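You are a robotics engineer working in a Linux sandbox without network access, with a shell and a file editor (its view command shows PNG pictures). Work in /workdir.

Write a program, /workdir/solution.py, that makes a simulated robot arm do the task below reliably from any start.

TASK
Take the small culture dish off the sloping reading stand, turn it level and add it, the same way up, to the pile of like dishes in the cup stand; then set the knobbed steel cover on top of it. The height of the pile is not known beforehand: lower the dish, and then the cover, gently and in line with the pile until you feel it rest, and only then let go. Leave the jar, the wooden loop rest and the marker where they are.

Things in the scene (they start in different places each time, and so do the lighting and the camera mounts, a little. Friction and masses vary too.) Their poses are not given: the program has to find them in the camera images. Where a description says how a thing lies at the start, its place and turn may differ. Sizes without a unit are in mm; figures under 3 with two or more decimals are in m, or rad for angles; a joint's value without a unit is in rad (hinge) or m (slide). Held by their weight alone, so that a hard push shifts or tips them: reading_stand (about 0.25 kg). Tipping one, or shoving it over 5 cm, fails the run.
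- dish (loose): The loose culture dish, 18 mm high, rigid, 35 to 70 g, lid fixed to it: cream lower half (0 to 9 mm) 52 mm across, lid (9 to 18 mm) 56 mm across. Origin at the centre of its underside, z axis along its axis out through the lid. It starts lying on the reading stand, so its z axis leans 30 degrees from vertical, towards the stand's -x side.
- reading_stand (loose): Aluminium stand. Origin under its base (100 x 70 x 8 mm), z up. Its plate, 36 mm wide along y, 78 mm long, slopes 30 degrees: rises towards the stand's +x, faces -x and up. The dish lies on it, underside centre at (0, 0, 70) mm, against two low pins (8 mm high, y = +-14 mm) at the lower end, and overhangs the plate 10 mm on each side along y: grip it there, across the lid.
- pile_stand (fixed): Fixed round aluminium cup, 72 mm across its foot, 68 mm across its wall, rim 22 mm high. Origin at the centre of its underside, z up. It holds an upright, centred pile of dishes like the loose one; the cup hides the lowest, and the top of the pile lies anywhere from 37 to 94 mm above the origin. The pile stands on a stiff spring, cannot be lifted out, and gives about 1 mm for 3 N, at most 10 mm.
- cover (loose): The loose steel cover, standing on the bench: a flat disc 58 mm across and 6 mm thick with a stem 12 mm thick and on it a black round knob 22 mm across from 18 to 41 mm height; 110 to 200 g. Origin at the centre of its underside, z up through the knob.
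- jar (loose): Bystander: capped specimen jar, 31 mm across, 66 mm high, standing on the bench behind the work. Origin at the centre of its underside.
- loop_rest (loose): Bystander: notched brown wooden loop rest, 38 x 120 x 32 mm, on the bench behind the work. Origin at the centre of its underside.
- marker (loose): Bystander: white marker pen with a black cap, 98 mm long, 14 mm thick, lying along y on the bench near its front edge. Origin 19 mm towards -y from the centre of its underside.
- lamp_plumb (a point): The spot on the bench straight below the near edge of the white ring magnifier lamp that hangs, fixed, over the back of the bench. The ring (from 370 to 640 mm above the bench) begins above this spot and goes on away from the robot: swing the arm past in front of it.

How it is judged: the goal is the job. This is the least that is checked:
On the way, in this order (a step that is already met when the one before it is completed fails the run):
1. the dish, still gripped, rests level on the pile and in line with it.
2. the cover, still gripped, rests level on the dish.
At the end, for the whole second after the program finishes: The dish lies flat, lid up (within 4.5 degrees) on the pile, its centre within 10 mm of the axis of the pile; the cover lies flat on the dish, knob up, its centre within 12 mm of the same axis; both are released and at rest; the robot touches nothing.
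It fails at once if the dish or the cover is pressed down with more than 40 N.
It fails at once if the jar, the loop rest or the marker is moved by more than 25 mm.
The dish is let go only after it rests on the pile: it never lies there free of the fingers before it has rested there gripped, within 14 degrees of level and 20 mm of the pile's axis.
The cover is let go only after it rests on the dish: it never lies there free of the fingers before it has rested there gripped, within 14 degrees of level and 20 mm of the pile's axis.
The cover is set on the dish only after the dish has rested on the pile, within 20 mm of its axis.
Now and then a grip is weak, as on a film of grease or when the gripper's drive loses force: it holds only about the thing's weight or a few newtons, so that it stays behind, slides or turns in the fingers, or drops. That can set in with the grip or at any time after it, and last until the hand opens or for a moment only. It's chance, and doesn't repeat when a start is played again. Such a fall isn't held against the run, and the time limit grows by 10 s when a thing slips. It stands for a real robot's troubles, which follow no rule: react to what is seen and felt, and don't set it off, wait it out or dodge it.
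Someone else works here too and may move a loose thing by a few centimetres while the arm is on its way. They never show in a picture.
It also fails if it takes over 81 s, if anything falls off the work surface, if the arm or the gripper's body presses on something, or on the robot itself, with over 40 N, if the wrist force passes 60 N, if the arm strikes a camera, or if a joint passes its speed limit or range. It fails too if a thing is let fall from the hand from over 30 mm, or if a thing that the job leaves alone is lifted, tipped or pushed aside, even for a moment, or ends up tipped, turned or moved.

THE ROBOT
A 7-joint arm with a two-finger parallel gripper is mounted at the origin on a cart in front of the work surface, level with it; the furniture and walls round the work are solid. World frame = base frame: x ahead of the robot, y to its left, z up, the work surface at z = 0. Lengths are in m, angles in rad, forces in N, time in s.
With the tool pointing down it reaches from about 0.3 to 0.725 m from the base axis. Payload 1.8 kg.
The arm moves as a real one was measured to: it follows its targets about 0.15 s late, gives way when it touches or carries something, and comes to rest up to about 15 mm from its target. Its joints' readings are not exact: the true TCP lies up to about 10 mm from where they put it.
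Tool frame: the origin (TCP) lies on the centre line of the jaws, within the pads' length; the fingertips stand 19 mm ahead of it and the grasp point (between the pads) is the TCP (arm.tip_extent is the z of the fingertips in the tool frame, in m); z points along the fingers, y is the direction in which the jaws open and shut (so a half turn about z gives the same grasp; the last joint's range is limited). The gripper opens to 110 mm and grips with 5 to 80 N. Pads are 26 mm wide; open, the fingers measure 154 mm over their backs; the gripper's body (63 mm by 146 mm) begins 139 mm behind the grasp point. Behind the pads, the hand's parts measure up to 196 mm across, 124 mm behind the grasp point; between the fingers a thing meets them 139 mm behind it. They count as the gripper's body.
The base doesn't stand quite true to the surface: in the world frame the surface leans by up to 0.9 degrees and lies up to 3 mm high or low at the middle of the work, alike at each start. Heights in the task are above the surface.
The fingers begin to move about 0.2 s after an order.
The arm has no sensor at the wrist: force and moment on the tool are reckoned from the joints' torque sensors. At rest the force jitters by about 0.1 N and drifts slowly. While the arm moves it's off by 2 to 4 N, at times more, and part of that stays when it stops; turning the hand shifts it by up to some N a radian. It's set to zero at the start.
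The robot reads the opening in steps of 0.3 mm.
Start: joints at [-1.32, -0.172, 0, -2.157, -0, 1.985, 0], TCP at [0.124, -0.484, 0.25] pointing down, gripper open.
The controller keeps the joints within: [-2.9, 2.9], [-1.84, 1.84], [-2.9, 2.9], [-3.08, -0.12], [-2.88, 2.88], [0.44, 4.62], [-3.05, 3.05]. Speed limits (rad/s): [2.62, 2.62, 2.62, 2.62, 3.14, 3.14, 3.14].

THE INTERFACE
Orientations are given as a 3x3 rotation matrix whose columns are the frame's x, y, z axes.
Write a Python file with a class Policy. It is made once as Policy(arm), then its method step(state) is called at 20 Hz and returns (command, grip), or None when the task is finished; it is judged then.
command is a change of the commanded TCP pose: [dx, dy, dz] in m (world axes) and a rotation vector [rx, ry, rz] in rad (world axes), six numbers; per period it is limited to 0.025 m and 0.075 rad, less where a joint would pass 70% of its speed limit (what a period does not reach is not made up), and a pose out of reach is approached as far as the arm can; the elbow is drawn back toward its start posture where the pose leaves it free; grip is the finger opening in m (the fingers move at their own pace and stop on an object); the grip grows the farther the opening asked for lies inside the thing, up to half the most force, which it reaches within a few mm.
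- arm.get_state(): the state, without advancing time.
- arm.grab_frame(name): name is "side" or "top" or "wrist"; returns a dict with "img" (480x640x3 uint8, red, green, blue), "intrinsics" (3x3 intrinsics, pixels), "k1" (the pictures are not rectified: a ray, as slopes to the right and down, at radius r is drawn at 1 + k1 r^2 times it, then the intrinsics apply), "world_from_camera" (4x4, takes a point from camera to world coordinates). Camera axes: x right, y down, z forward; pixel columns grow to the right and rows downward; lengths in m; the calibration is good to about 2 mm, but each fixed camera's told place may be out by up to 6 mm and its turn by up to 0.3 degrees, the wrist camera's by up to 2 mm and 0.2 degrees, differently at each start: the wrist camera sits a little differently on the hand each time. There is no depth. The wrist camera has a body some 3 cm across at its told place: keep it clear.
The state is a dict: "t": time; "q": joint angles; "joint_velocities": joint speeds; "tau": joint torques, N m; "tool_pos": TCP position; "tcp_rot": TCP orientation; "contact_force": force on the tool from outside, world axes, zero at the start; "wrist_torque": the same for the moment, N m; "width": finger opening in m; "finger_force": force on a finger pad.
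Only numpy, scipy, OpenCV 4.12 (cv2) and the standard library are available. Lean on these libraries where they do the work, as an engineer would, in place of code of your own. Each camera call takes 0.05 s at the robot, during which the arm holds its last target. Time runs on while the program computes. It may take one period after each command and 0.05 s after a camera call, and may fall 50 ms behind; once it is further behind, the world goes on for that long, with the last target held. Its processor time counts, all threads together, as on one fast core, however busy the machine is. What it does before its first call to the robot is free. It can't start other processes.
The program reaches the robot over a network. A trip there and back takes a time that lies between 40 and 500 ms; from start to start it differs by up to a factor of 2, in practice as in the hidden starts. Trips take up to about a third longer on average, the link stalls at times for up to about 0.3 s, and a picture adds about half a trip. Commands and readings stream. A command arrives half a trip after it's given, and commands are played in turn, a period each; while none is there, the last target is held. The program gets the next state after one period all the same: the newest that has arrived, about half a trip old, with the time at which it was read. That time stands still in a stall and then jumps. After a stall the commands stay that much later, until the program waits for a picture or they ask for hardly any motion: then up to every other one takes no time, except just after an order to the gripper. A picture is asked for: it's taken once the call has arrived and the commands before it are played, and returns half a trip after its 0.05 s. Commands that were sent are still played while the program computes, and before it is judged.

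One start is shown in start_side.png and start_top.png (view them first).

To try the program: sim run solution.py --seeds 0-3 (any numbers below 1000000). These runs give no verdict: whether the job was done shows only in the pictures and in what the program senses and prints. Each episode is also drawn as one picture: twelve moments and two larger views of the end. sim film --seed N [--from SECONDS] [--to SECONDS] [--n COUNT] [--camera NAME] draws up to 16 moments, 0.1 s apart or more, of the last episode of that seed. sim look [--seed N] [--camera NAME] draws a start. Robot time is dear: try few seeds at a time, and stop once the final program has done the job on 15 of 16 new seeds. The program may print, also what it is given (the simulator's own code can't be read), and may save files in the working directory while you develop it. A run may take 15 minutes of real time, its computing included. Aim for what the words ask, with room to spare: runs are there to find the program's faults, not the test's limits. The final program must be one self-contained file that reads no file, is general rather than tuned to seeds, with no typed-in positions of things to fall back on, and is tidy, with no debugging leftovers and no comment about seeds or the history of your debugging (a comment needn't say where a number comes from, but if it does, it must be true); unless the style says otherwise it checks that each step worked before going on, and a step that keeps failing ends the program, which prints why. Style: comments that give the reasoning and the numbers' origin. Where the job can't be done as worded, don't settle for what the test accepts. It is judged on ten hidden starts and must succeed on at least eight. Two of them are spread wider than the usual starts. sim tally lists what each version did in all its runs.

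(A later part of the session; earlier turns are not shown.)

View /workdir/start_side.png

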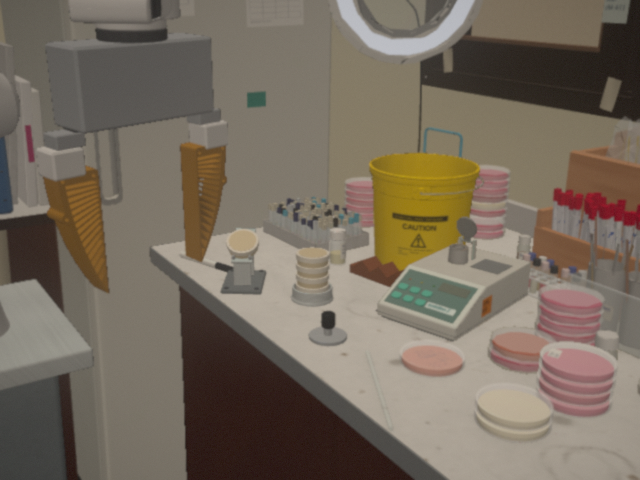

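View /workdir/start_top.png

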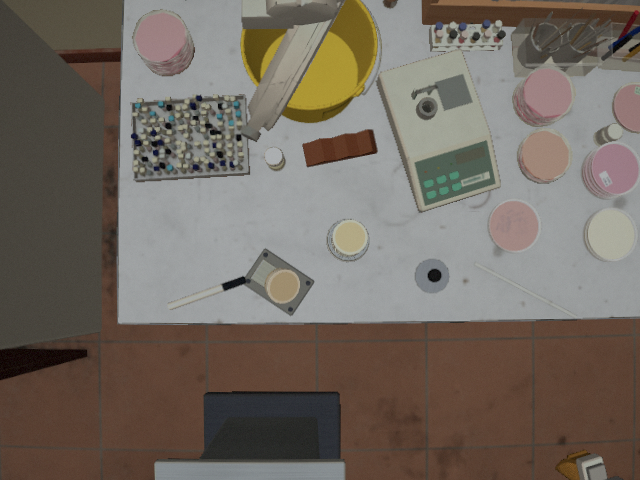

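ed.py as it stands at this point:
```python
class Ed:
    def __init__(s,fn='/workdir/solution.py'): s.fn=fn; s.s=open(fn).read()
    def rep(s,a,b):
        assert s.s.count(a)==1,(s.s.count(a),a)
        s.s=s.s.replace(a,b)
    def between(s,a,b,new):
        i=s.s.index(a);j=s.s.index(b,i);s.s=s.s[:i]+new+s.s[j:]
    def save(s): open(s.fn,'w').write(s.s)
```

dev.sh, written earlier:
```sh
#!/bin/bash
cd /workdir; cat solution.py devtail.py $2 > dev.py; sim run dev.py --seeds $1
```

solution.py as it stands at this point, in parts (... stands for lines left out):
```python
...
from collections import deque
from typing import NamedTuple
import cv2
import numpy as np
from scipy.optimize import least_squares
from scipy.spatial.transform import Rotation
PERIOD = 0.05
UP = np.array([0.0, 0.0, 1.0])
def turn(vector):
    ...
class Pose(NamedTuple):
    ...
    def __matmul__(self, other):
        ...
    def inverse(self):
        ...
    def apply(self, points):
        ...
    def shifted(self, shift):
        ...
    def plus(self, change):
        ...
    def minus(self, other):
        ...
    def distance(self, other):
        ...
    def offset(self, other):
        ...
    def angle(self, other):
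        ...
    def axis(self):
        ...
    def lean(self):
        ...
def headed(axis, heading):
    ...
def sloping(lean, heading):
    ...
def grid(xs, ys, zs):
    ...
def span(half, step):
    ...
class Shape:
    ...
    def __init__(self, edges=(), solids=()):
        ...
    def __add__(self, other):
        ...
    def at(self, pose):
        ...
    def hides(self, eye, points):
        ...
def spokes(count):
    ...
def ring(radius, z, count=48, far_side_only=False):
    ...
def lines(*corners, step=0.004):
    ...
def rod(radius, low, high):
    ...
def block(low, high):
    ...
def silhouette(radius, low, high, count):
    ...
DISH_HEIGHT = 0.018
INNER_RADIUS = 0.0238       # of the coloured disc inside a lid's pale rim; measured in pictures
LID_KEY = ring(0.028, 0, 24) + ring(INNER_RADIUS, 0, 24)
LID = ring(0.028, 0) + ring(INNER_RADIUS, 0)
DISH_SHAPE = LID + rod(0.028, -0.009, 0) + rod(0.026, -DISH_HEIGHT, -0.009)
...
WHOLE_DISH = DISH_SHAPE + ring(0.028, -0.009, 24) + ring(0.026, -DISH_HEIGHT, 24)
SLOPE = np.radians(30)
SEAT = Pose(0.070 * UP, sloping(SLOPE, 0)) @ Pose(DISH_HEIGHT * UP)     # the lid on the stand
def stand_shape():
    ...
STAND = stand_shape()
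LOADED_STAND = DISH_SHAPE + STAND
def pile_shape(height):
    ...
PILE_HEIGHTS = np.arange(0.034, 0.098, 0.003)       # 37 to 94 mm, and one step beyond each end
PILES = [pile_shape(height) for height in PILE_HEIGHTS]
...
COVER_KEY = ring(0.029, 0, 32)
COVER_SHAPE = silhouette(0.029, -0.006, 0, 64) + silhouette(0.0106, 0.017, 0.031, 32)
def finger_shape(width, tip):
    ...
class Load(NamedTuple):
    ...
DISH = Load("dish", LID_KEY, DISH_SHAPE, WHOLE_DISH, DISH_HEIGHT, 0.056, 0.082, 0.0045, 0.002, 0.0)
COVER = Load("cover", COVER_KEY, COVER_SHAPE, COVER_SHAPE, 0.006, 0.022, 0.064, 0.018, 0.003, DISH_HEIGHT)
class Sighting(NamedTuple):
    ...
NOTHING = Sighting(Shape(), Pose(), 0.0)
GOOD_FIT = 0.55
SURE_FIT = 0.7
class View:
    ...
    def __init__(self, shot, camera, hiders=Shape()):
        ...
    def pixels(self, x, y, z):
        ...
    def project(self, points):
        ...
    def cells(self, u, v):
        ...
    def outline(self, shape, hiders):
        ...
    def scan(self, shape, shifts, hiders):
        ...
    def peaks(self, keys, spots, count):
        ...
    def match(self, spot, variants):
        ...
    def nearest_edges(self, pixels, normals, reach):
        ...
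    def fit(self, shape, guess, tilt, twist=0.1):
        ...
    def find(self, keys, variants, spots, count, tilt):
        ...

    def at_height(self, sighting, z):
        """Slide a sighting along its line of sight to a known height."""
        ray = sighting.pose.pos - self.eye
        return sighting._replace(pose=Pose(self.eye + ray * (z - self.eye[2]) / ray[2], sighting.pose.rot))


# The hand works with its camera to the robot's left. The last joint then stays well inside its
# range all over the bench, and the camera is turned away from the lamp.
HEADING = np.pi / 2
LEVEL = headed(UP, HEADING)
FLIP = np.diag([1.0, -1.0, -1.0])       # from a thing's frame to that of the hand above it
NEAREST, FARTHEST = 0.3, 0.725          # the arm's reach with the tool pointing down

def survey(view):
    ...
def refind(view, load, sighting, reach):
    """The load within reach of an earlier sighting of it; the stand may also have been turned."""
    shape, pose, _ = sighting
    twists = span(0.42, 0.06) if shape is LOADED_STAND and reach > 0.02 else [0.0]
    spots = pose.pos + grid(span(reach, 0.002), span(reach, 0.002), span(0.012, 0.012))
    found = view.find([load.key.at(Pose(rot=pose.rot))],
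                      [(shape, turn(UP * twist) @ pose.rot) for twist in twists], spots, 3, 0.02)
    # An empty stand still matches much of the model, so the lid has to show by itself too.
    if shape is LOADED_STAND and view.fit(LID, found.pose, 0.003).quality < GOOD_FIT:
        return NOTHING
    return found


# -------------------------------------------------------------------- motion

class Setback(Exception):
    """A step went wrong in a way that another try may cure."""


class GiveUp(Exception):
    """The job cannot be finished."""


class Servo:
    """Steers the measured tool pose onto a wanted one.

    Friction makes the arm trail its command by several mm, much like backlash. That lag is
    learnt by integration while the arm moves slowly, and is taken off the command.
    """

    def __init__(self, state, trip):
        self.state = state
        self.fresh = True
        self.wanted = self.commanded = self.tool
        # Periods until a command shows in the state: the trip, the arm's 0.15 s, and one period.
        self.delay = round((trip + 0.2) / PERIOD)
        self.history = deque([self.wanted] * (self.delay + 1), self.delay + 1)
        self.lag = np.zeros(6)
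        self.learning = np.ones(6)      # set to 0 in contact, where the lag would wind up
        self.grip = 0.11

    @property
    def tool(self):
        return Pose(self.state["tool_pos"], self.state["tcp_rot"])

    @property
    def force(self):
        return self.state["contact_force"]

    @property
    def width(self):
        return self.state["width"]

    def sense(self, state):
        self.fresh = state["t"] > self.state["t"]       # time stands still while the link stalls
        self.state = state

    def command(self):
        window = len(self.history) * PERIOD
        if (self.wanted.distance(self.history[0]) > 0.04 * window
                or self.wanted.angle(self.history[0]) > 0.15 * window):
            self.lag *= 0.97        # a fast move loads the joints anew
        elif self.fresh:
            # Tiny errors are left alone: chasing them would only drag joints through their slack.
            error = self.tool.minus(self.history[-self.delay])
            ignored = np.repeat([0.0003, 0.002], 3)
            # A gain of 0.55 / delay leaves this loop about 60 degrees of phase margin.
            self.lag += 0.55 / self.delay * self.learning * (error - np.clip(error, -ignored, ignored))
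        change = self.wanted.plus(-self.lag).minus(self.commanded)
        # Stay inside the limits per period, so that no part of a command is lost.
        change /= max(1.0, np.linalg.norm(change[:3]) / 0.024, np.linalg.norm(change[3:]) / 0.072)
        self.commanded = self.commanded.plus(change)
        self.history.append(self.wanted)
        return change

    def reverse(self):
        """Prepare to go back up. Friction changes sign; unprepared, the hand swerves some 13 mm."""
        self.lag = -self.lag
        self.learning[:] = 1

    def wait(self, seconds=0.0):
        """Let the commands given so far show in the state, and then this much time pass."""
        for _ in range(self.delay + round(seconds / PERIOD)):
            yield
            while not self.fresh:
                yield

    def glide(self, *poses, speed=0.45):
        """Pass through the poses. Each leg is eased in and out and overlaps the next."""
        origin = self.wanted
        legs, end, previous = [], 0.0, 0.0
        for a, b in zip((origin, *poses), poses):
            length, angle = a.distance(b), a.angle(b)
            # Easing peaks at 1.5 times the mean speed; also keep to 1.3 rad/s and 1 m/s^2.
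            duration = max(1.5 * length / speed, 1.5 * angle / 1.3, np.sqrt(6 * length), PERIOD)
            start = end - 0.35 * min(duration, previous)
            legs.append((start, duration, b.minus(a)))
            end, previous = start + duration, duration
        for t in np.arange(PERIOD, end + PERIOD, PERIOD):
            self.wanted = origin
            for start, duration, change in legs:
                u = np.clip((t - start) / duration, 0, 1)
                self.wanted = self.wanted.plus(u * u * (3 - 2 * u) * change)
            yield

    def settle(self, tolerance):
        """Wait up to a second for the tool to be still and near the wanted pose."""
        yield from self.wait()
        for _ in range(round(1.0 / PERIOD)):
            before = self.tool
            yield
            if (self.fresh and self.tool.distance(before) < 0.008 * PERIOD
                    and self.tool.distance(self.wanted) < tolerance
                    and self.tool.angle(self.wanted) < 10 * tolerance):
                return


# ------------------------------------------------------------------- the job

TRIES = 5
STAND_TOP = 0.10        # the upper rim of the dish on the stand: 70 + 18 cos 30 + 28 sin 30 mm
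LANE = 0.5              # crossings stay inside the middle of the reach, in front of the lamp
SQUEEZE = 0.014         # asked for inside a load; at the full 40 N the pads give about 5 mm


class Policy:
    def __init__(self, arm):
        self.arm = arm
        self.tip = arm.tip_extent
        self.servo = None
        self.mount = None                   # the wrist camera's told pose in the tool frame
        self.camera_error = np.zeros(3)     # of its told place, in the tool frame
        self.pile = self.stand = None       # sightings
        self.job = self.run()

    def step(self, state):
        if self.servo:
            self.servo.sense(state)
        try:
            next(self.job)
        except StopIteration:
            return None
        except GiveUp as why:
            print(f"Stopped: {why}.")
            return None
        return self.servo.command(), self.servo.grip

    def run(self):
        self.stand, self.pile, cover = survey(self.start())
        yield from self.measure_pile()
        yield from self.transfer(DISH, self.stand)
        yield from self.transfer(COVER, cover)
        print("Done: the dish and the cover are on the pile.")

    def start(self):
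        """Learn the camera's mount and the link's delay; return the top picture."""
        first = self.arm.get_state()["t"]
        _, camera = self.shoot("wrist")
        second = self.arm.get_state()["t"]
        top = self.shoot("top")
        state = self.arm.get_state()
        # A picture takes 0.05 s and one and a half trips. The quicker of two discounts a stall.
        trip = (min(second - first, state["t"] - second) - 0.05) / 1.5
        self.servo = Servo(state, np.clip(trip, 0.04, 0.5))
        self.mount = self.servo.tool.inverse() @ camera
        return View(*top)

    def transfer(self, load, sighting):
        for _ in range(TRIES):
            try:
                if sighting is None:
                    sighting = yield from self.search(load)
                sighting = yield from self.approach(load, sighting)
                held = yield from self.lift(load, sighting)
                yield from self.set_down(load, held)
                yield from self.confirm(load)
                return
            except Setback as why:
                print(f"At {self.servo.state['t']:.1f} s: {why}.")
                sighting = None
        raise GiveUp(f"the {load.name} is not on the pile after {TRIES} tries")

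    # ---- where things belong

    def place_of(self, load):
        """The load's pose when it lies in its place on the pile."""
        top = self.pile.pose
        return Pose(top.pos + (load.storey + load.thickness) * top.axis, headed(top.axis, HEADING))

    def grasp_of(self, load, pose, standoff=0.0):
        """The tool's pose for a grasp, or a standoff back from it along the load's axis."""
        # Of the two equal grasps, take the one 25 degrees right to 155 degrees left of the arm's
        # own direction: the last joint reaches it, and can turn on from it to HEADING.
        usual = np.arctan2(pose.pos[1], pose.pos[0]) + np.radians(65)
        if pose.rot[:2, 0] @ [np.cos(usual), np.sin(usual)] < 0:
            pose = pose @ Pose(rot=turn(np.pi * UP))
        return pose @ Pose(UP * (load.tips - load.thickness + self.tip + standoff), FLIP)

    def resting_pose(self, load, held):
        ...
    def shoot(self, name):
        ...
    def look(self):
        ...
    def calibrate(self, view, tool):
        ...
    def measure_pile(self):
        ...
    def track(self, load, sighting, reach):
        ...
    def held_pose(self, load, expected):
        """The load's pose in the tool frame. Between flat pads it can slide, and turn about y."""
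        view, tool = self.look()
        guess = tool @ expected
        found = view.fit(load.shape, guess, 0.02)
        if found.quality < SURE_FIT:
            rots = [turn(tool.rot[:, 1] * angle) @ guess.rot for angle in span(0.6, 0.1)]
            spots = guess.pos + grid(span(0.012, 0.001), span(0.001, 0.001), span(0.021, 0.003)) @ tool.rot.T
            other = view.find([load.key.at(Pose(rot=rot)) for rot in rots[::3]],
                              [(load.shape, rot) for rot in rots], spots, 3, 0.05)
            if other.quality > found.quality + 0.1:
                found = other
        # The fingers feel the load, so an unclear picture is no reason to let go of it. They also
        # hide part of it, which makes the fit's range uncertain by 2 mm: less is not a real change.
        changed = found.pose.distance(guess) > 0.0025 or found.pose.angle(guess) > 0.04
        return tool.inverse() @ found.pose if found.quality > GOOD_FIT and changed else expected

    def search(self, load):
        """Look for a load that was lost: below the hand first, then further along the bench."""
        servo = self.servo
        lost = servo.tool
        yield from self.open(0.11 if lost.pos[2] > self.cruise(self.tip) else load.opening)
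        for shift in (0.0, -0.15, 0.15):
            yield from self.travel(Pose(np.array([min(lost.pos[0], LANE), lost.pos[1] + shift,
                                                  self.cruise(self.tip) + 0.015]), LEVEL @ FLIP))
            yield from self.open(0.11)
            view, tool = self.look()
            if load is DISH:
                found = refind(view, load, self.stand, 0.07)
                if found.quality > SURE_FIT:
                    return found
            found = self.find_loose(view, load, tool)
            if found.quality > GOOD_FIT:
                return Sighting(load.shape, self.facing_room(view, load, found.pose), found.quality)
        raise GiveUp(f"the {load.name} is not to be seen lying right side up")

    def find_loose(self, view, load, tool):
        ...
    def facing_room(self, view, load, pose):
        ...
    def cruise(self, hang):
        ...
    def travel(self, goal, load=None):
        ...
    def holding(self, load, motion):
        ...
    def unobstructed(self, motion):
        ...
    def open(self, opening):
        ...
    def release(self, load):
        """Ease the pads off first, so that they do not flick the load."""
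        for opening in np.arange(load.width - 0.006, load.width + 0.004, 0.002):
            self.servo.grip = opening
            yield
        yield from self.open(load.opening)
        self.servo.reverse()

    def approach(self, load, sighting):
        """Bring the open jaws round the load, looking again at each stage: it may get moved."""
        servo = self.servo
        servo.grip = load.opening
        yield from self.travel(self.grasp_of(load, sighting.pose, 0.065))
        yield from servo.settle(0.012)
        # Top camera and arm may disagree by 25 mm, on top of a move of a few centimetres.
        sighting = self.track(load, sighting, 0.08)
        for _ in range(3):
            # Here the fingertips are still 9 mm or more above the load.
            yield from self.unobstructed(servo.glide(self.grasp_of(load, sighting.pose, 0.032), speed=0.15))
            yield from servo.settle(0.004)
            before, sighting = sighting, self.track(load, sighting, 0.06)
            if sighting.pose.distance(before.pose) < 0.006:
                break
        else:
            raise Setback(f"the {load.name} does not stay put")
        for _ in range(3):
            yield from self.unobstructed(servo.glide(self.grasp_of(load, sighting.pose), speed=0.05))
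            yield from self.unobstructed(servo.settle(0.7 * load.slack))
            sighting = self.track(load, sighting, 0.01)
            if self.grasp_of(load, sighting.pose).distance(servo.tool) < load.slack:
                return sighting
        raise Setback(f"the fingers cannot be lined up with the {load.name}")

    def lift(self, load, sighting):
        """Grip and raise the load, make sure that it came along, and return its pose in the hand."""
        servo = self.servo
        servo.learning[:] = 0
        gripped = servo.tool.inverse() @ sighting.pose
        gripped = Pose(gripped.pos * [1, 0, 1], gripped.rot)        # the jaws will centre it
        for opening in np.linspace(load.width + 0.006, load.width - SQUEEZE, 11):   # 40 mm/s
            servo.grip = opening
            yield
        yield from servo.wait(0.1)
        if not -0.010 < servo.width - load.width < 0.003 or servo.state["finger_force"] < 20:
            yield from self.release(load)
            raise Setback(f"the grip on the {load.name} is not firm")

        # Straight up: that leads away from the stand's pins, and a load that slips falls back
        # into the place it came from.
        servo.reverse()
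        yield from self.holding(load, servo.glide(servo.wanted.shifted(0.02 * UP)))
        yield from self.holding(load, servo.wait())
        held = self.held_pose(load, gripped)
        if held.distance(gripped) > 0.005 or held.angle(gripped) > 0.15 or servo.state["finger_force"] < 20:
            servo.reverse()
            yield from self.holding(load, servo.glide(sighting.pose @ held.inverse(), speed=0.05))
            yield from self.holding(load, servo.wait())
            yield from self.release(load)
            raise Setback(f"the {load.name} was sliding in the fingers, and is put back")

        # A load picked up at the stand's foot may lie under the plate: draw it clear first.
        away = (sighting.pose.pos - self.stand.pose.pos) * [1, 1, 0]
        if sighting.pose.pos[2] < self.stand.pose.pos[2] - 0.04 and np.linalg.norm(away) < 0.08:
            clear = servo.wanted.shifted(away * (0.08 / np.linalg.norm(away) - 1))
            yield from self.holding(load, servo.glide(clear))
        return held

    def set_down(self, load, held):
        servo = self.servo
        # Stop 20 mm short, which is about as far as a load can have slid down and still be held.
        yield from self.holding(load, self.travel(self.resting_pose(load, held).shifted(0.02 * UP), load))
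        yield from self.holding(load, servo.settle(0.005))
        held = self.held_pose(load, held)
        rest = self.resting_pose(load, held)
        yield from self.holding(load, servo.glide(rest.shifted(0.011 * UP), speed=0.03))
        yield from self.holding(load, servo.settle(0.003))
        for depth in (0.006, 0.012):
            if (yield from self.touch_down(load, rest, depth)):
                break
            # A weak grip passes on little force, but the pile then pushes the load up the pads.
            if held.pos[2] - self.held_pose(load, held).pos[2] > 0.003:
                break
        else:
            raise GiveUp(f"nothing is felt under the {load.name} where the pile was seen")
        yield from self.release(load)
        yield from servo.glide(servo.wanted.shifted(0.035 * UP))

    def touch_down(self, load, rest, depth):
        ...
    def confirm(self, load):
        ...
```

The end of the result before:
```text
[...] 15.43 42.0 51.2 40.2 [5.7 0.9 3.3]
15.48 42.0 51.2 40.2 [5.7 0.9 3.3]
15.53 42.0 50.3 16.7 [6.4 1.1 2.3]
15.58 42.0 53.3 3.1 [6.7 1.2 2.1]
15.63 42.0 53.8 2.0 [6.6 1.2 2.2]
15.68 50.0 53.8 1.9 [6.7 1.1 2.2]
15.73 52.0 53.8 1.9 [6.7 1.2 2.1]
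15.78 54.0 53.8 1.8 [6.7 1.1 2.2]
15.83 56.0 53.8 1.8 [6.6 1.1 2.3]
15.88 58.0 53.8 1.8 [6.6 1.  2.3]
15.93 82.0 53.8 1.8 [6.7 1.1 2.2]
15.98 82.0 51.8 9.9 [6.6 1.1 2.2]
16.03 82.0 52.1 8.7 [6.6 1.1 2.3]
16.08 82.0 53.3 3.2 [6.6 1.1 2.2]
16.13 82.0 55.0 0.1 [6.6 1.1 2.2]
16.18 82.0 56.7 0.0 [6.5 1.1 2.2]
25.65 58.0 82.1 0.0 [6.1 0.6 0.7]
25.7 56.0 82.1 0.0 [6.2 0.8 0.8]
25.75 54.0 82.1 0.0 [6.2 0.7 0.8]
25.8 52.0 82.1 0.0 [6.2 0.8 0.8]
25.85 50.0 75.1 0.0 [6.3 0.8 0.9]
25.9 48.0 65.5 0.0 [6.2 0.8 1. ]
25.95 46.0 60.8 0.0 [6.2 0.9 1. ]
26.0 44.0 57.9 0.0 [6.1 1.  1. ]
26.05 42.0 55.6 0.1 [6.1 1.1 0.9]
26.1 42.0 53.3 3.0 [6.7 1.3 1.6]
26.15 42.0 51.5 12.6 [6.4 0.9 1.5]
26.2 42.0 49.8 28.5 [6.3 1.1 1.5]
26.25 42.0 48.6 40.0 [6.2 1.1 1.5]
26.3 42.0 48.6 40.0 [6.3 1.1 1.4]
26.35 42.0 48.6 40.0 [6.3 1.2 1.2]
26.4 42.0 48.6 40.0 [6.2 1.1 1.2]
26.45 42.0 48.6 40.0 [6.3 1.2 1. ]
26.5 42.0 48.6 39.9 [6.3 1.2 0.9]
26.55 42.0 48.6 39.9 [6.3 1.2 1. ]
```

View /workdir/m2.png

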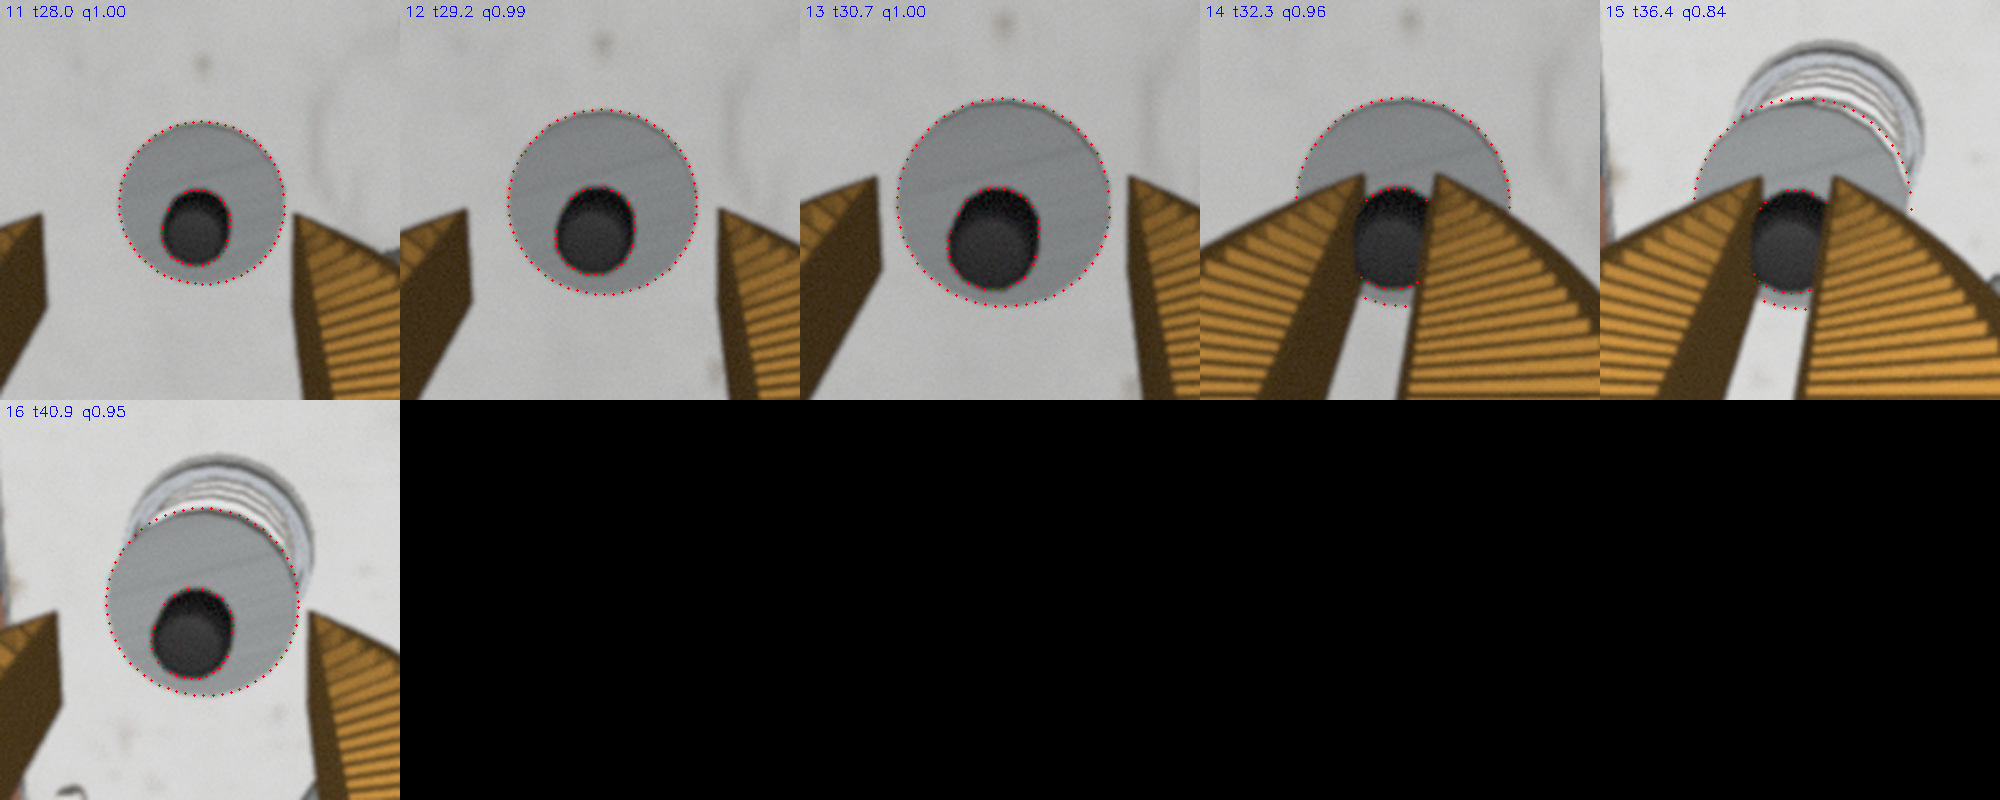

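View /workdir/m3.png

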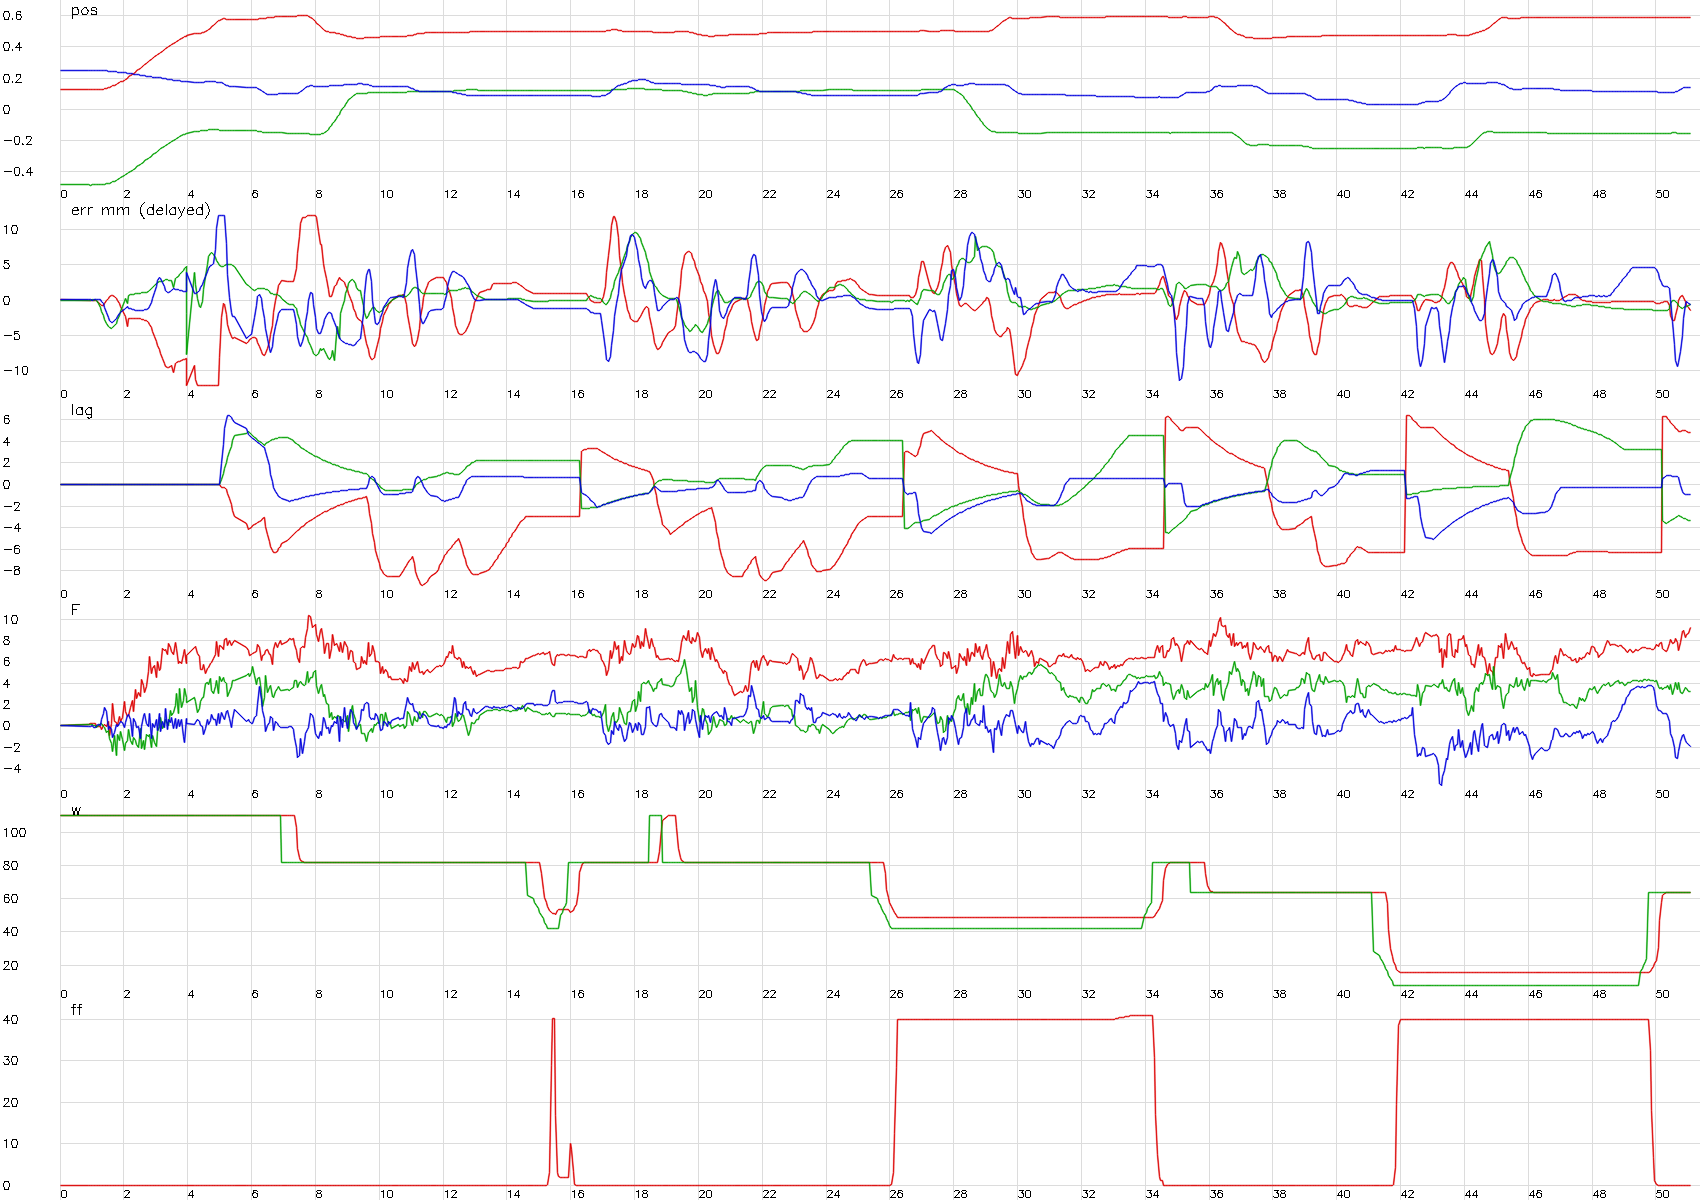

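```bash
cd /workdir; cat > t8.py <<'E'
import pickle,glob
from solution import *
np.set_printoptions(precision=3,suppress=True,linewidth=150)
log,fr=pickle.load(open('data/probe1.pkl','rb'))
V={c:View(f,Pose(f['world_from_camera'][:3,3],f['world_from_camera'][:3,:3])) for t,c,f,s in fr if t=='start'}
def ray(v,u,w):
    x=cv2.undistortPoints(np.array([[[u,w]]],float),v.lens.astype(float),np.array([v.k1,0,0,0],float))[0,0];return v.rot@np.r_[x,1]
def bp(v,u,w,z):
    d=ray(v,u,w);return v.eye+d*(z-v.eye[2])/d[2]
for z in (.12,.14,.16,.18,.2):
    l,r,n=bp(V['top'],228,38,z),bp(V['top'],367,38,z),bp(V['top'],298,109,z);c=(l+r)/2
    print(z,'centre',c,'near',n,'side px',V['side'].project(c[None]))
print('wanted side px about 429,137')
for z in (.47,.5,.53): print(z,bp(V['top'],235,141,z),bp(V['top'],300,50,z))
for p in ((400,30),): 
    for s in np.arange(1.2,1.5,.05): print(V['side'].eye+s*ray(V['side'],*p))
E
python3 t8.py
```

```text
0.12 centre [ 0.815 -0.099  0.12 ] near [ 0.703 -0.098  0.12 ] side px [[428.004 162.114]]
0.14 centre [ 0.81  -0.099  0.14 ] near [ 0.699 -0.098  0.14 ] side px [[426.268 152.258]]
0.16 centre [ 0.804 -0.1    0.16 ] near [ 0.695 -0.099  0.16 ] side px [[424.51  142.251]]
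0.18 centre [ 0.798 -0.1    0.18 ] near [ 0.692 -0.099  0.18 ] side px [[422.73  132.089]]
0.2 centre [ 0.793 -0.1    0.2  ] near [ 0.688 -0.099  0.2  ] side px [[420.927 121.767]]
wanted side px about 429,137
0.47 [ 0.601 -0.035  0.47 ] [ 0.702 -0.108  0.47 ]
0.5 [ 0.597 -0.038  0.5  ] [ 0.694 -0.109  0.5  ]
0.53 [ 0.592 -0.041  0.53 ] [ 0.686 -0.109  0.53 ]
[ 0.655 -0.204  0.382]
[ 0.687 -0.164  0.375]
[ 0.719 -0.124  0.369]
[ 0.751 -0.083  0.362]
[ 0.783 -0.043  0.356]
[ 0.815 -0.003  0.349]
[0.848 0.038 0.343]
```

```bash
cd /workdir; python3 - <<'E'
from ed import Ed
e=Ed()
e.between("# The hand works with its camera","LEVEL =",'''# The hand works with its camera to the robot's right. The last joint then stays well inside its
# range all over the bench, and both the camera and the wrist's bulge are turned away from the lamp.
HEADING = -np.pi / 2
''')
e.rep('''25 degrees right to 155 degrees left of the arm's''','''25 degrees left to 155 degrees right of the arm's''')
e.rep("pose.pos[0]) + np.radians(65)","pose.pos[0]) - np.radians(65)")
e.between("        window = len(self.history)","            # A gain of",'''        window = len(self.history) * PERIOD
        track = self.wanted.pos - self.history[0].pos
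        if np.linalg.norm(track) > 0.05 * window or self.wanted.angle(self.history[0]) > 0.15 * window:
            self.lag *= 0.97        # a fast move loads the joints anew
        elif self.fresh:
            error = self.tool.minus(self.history[-self.delay])
            # Error along the path is mostly the link's changing delay; learning it would overshoot.
            error[:3] -= track * (track @ error[:3]) / (track @ track + 0.001 ** 2)
            # Tiny errors are left alone: chasing them would only drag joints through their slack.
            ignored = np.repeat([0.0003, 0.002], 3)
''')
e.rep('''                sighting = yield from self.approach(load, sighting)
                held = yield from self.lift(load, sighting)
''','''                sighting = yield from self.approach(load, sighting)
                held = yield from self.pick_up(load, sighting)
''')
e.rep('''                print(f"At {self.servo.state['t']:.1f} s: {why}.")
''','''                self.report(why)
''')
e.rep('''    # ---- where things belong
''','''    def report(self, trouble):
        print(f"At {self.servo.state['t']:.1f} s: {trouble}.")

    # ---- where things belong
''')
e.between("        # The fingers feel the load, so","        return tool.inverse() @ found.pose",'''        # The fingers feel the load, so an unclear picture is no reason to let go of it. They also
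        # hide part of it, which blurs the fit's range by a few mm: less than that is no real change.
        changed = found.pose.distance(guess) > 2 * load.slack or found.pose.angle(guess) > 0.05
''')
e.rep('''        yield from self.open(load.opening)
        self.servo.reverse()
''','''        yield from self.open(load.opening)
''')
e.rep('''        """Bring the open jaws round the load, looking again at each stage: it may get moved."""''','''        """Bring the open jaws just over the load, looking again at each stage: it may get moved."""''')
e.between("            if sighting.pose.distance(before.pose) < 0.006:","    def set_down",'''            if sighting.pose.distance(before.pose) < 0.006:
                return sighting
        raise Setback(f"the {load.name} does not stay put")

    def line_up(self, load, sighting):
        """Lower the jaws round the load and check by eye that they are where they should be."""
        servo = self.servo
        servo.learning[:] = 1
        for _ in range(3):
            yield from self.unobstructed(servo.glide(self.grasp_of(load, sighting.pose), speed=0.045))
            yield from self.unobstructed(servo.settle(0.7 * load.slack))
            sighting = self.track(load, sighting, 0.01)
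            if self.grasp_of(load, sighting.pose).distance(servo.tool) < load.slack:
                return sighting
        raise Setback(f"the fingers cannot be lined up with the {load.name}")

    def pick_up(self, load, sighting):
        """Take the load in a grip that holds, and return its pose in the tool frame."""
        for _ in range(3):
            sighting = yield from self.line_up(load, sighting)
            held = yield from self.lift(load, sighting.pose)
            if held:
                break
            yield from self.release(load)
        else:
            raise Setback(f"no grip on the {load.name} holds")
        # A load picked up at the stand's foot may lie under the plate: draw it clear first.
        away = (sighting.pose.pos - self.stand.pose.pos) * [1, 1, 0]
        if sighting.pose.pos[2] < self.stand.pose.pos[2] - 0.04 and np.linalg.norm(away) < 0.08:
            clear = self.servo.wanted.shifted(away * (0.08 / np.linalg.norm(away) - 1))
            yield from self.holding(load, self.servo.glide(clear))
        return held

    def lift(self, load, pose):
        """Grip and raise the load. If the grip proves weak, leave it where it lay and return None."""
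        servo = self.servo
        servo.learning[:] = 0
        gripped = servo.tool.inverse() @ pose
        gripped = Pose(gripped.pos * [1, 0, 1], gripped.rot)        # the jaws will centre it
        for opening in np.linspace(load.width + 0.006, load.width - SQUEEZE, 11):   # 40 mm/s
            servo.grip = opening
            yield
        yield from servo.wait(0.1)
        if not self.firm(load):
            self.report(f"the grip on the {load.name} is not firm")
            return None
        # Straight up: that leads away from the stand's pins, and a load that slips falls back
        # into the place it came from.
        servo.reverse()
        yield from self.holding(load, servo.glide(servo.wanted.shifted(0.02 * UP)))
        yield from self.holding(load, servo.wait())
        held = self.held_pose(load, gripped)
        if held.distance(gripped) < 2 * load.slack and held.angle(gripped) < 0.15 and self.firm(load):
            return held
        self.report(f"the {load.name} is loose in the fingers and is put back")
        servo.reverse()
        yield from self.holding(load, servo.glide(pose @ held.inverse(), speed=0.05))
        yield from self.holding(load, servo.wait())
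        return None

    def firm(self, load):
        """The fingers stand at the load's width and press with at least half their usual 40 N."""
        return -0.010 < self.servo.width - load.width < 0.003 and self.servo.state["finger_force"] > 20

''')
e.rep('''        yield from self.release(load)
        yield from servo.glide(servo.wanted.shifted(0.035 * UP))''','''        yield from self.release(load)
        servo.reverse()
        yield from servo.glide(servo.wanted.shifted(0.035 * UP))''')
e.rep('''        lost = servo.tool
''','''        lost = servo.tool
        servo.learning[:] = 1
''')
e.save()
E
./dev.sh 4,8-10 | cut -c1-170
```

```text
seed 4: ran (40.62 s, 0.4 s of it while the program computed)
  peaks (forces smoothed over 0.04 s; joint_speed as a share of its limit): {'wrist_N': 3.81, 'joint_speed': 0.34}
  printed:
      0.3 top pile [ 579.3 -137.    37. ] q [0.96, 0.7, 1.0] delay 5
      5.3 pile [ 591.6 -146.3   55.5] [-0.8  0.2] [1.0, 0.87] cal [-0.   0.2  1.3]
      8.8 track dish [504.7 126.7  82.9] d [12.1 -7.8 -2.7] lean 30.2 [0.84, 0.96] servo [-0.5 -0.1  1.4]
     10.0 track dish [503.3 126.7  82.9] d [-1.4 -0.1 -0.1] lean 30.2 [0.76, 0.94] servo [ 1.9  0.8 -0.8]
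     12.1 track dish [501.8 126.2  83.5] d [-1.4 -0.5  0.7] lean 29.2 [0.85, 0.92] servo [ 0.6 -0.4  1.1]
     13.8 held [1.5 0.  5.1] [-1.3  0. ] [1.0] d 0.0 w 51.2 ff 40.1
     17.6 held [1.5 0.  5.1] [-1.3  0. ] [0.94] d 0.0 w 51.2 ff 40.1
     21.3 touch True [0.4 1.  0.2] dF [-1.2  2.6  5. ]
     22.9 track dish [ 595.1 -143.6   73.4] d [ 3.8  2.7 -0. ] lean 1.1 [0.99] servo [-2.8  2.9 -0.9]
     25.9 track cover [ 473.4 -246.7    0.5] d [ 10.6 -13.   -5.5] lean 1.5 [1.0] servo [-0.1  0.2 -0.9]
     27.1 track cover [ 472.9 -245.7    1. ] d [-0.4  1.   0.5] lean 1.7 [1.0] servo [ 1.8 -0.1  1.5]
     29.0 track cover [ 472.8 -244.7    1.6] d [-0.1  0.9  0.5] lean 1.7 [0.99] servo [ 0.1 -0.2  1.8]
     30.7 held [-1.2  0.  32.2] [-0.   0.1] [0.98] d 0.0 w 18.0 ff 40.0
     33.9 held [-1.2  0.  32.2] [-0.   0.1] [0.98] d 0.0 w 18.0 ff 40.0
     37.5 touch True [-0.1 -0.4 -0.4] dF [0.3 0.9 4. ]
     39.1 track cover [ 591.5 -147.    80. ] d [ 0.3 -0.8  0.5] lean 1.5 [0.94] servo [-3.2  0.2 -2.7]
    Done: the dish and the cover are on the pile.
    /workdir/data/run006_4928.pkl
seed 8: ran (41.68 s, 0.81 s of it while the program computed)
  peaks (forces smoothed over 0.04 s; joint_speed as a share of its limit): {'wrist_N': 3.74, 'joint_speed': 0.34}; upsets: ['cover was moved 16 mm at 4.9 s']
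  printed:
      0.3 top pile [ 513.6 -164.4   82. ] q [0.92, 0.66, 1.0] delay 5
      5.7 pile [ 524.4 -167.    41.3] [-0.4 -0.2] [1.0, 0.89] cal [-0.7 -0.4 -0.7]
      9.0 track dish [478.1  41.9  77.9] d [ 6.4 -0.8 -7.7] lean 29.3 [0.74, 0.95] servo [ 0.5 -0.2  1.7]
     10.3 track dish [477.2  42.   79.3] d [-0.9  0.1  1.4] lean 29.4 [0.71, 0.93] servo [ 2.2 -1.1  0.2]
     12.3 track dish [476.7  41.6  80.7] d [-0.6 -0.4  1.4] lean 28.5 [0.81, 0.89] servo [ 0.7 -0.4  1.1]
     14.0 held [0.2 0.  5.1] [-1.  0.] [0.96] d 0.0 w 51.2 ff 40.2
     17.5 held [0.2 0.  5.1] [-1.  0.] [0.98] d 0.0 w 51.2 ff 40.2
     21.3 touch True [0.2 0.3 0. ] dF [-3.1 -0.6  5.5]
     22.8 track dish [ 526.6 -166.1   58.6] d [ 2.3  0.9 -0.7] lean 0.8 [0.98] servo [-0.   2.9  0.2]
     25.9 track cover [ 457.6 -284.1   -0.5] d [14.2  8.8 -6.5] lean 2.0 [1.0] servo [ 0.8 -1.  -0.6]
     27.2 track cover [ 458.1 -283.     1. ] d [0.5 1.2 1.4] lean 1.9 [1.0] servo [-0.2 -0.1  0.1]
     29.2 track cover [ 458.  -282.1    1.3] d [-0.1  0.9  0.4] lean 1.7 [0.99] servo [ 0.3 -0.4  2. ]
     30.9 held [-1.4  0.  32.6] [0.3 0.1] [1.0] d 0.0 w 18.0 ff 40.0
     34.4 held [-1.4  0.  32.6] [0.3 0.1] [0.98] d 0.0 w 18.0 ff 40.0
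     38.5 touch True [ 0.6  0.  -1.3] dF [-2.5  0.1  4.7]
     40.1 track cover [ 522.4 -167.7   66.4] d [-1.8 -0.6  1. ] lean 1.6 [0.92] servo [-2.2 -1.4 -4.3]
    Done: the dish and the cover are on the pile.
    /workdir/data/run009_4728.pkl
seed 9: ran (42.48 s, 0.62 s of it while the program computed)
  peaks (forces smoothed over 0.04 s; joint_speed as a share of its limit): {'wrist_N': 4.26, 'joint_speed': 0.42}; upsets: ['cover was moved 22 mm at 8.1 s']
  printed:
      0.3 top pile [524.2  62.2  55. ] q [0.93, 0.68, 1.0] delay 5
      5.9 pile [526.3  59.   33.1] [-0.8 -0.7] [1.0, 0.87] cal [-0.3  1.  -0.2]
      9.0 track dish [ 484.  -112.9   76.3] d [-3.7 -8.4 -9.3] lean 29.3 [0.85, 0.99] servo [-2.8 -2.1 -1.2]
     10.3 track dish [ 483.9 -112.1   77.6] d [-0.1  0.8  1.3] lean 29.6 [0.82, 0.98] servo [ 0.6 -0.4 -0.7]
     12.3 track dish [ 484.  -111.7   78.6] d [0.2 0.4 1. ] lean 29.8 [0.81, 0.96] servo [-0.3 -0.3  1. ]
     14.0 held [-0.6 -0.   5.9] [ 0.4 -0.3] [0.95] d 0.0 w 51.2 ff 40.0
     17.4 held [-0.6 -0.   5.9] [ 0.4 -0.3] [0.98] d 0.0 w 51.2 ff 40.0
     21.1 touch True [ 0.2 -1.3 -0.5] dF [-1.  -1.7  4.4]
     22.6 track dish [528.7  56.5  51.4] d [ 2.7 -2.2  0.3] lean 1.5 [0.97] servo [-1.7 -3.  -1.4]
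     26.3 track cover [ 475.6 -283.3    1.8] d [-19.3 -21.9  -4.2] lean 1.8 [1.0] servo [ 2.1 -1.7 -1.5]
     28.0 track cover [ 475.3 -281.5    1.9] d [-0.3  1.7  0.1] lean 1.8 [1.0] servo [-0.3  0.9  2. ]
     29.6 track cover [ 475.2 -280.4    2.3] d [-0.1  1.1  0.4] lean 1.9 [0.98] servo [ 0.1 -0.4  0.1]
     31.3 held [-1.5  0.  30.7] [-0.1  0. ] [0.96] d 0.0 w 18.0 ff 40.0
     35.5 held [-1.5  0.  30.7] [-0.1  0. ] [0.93] d 0.0 w 18.0 ff 40.0
     39.3 touch True [ 0.4 -0.8  1.3] dF [1.1 0.3 4.1]
     41.0 track cover [526.   56.8  59.6] d [ 0.1 -1.8  2.5] lean 1.3 [0.87] servo [-3.2 -2.2 -4.5]
    Done: the dish and the cover are on the pile.
    /workdir/data/run008_4891.pkl
seed 10: ran (41.73 s, 1.08 s of it while the program computed)
  peaks (forces smoothed over 0.04 s; joint_speed as a share of its limit): {'wrist_N': 3.92, 'joint_speed': 0.34}
  printed:
      0.2 top pile [ 498.2 -177.6   34. ] q [1.0, 0.73, 1.0] delay 5
      5.3 pile [ 504.6 -185.7   63. ] [-0.9  0.2] [1.0, 0.86] cal [-1.4 -1.1  0.6]
      8.5 track dish [467.5  65.6  77.9] d [ 4.8 -7.  -7.7] lean 29.0 [0.81, 0.97] servo [ 0.  -0.1  0.9]
      9.8 track dish [466.9  65.7  79.6] d [-0.6  0.1  1.7] lean 28.6 [0.81, 0.88] servo [-0.2 -0.1 -2.6]
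     11.9 track dish [466.7  66.   80.4] d [-0.2  0.3  0.8] lean 28.5 [0.8, 0.85] servo [ 0.4 -0.3  1.1]
     13.5 held [-0.3  0.   6. ] [-0.2 -0. ] [0.99] d 0.0 w 51.2 ff 40.0
     16.8 held [-0.3  0.   6. ] [-0.2 -0. ] [0.87] d 0.0 w 51.2 ff 40.0
     20.4 touch True [-0.2  0.   0.1] dF [-1.1  0.3  4.9]
     22.1 track dish [ 505.7 -185.3   80.2] d [ 1.4  0.4 -0.8] lean 1.2 [0.9] servo [-2.1  2.3 -1.6]
     24.8 track cover [ 477.6 -290.5    0.8] d [  5.5 -11.9  -5.2] lean 1.5 [1.0] servo [ 1.2 -0.5 -0.4]
     26.0 track cover [ 477.4 -289.2    1. ] d [-0.2  1.3  0.2] lean 1.6 [1.0] servo [0.8 0.5 1.2]
     28.0 track cover [ 477.2 -288.2    1.1] d [-0.1  1.   0.1] lean 1.7 [0.99] servo [ 0.1 -0.2  1.8]
    At 29.0 s: the grip on the cover is not firm.
     30.1 track cover [ 477.8 -288.2    1.3] d [0.6 0.  0.2] lean 1.6 [0.99] servo [ 0.6 -0.4  0. ]
     31.8 held [-0.4 -0.  30.8] [0.  0.1] [0.98] d 0.0 w 15.7 ff 40.0
     35.0 held [-0.4 -0.  30.8] [0.  0.1] [0.98] d 0.0 w 15.7 ff 40.0
     38.6 touch True [ 0.4 -0.   0.5] dF [-1.7  1.2  4.5]
     40.3 track cover [ 504.7 -187.1   90. ] d [ 0.5 -1.4  3.1] lean 1.9 [0.96] servo [-3.   0.  -1.9]
    Done: the dish and the cover are on the pile.
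    /workdir/data/run007_4628.pkl
seed 4 drawn, picture: /workdir/pics/film_12_4.png
seed 8 drawn, picture: /workdir/pics/film_12_8.png
seed 9 drawn, picture: /workdir/pics/film_12_9.png
seed 10 drawn, picture: /workdir/pics/film_12_10.png
4 run
```

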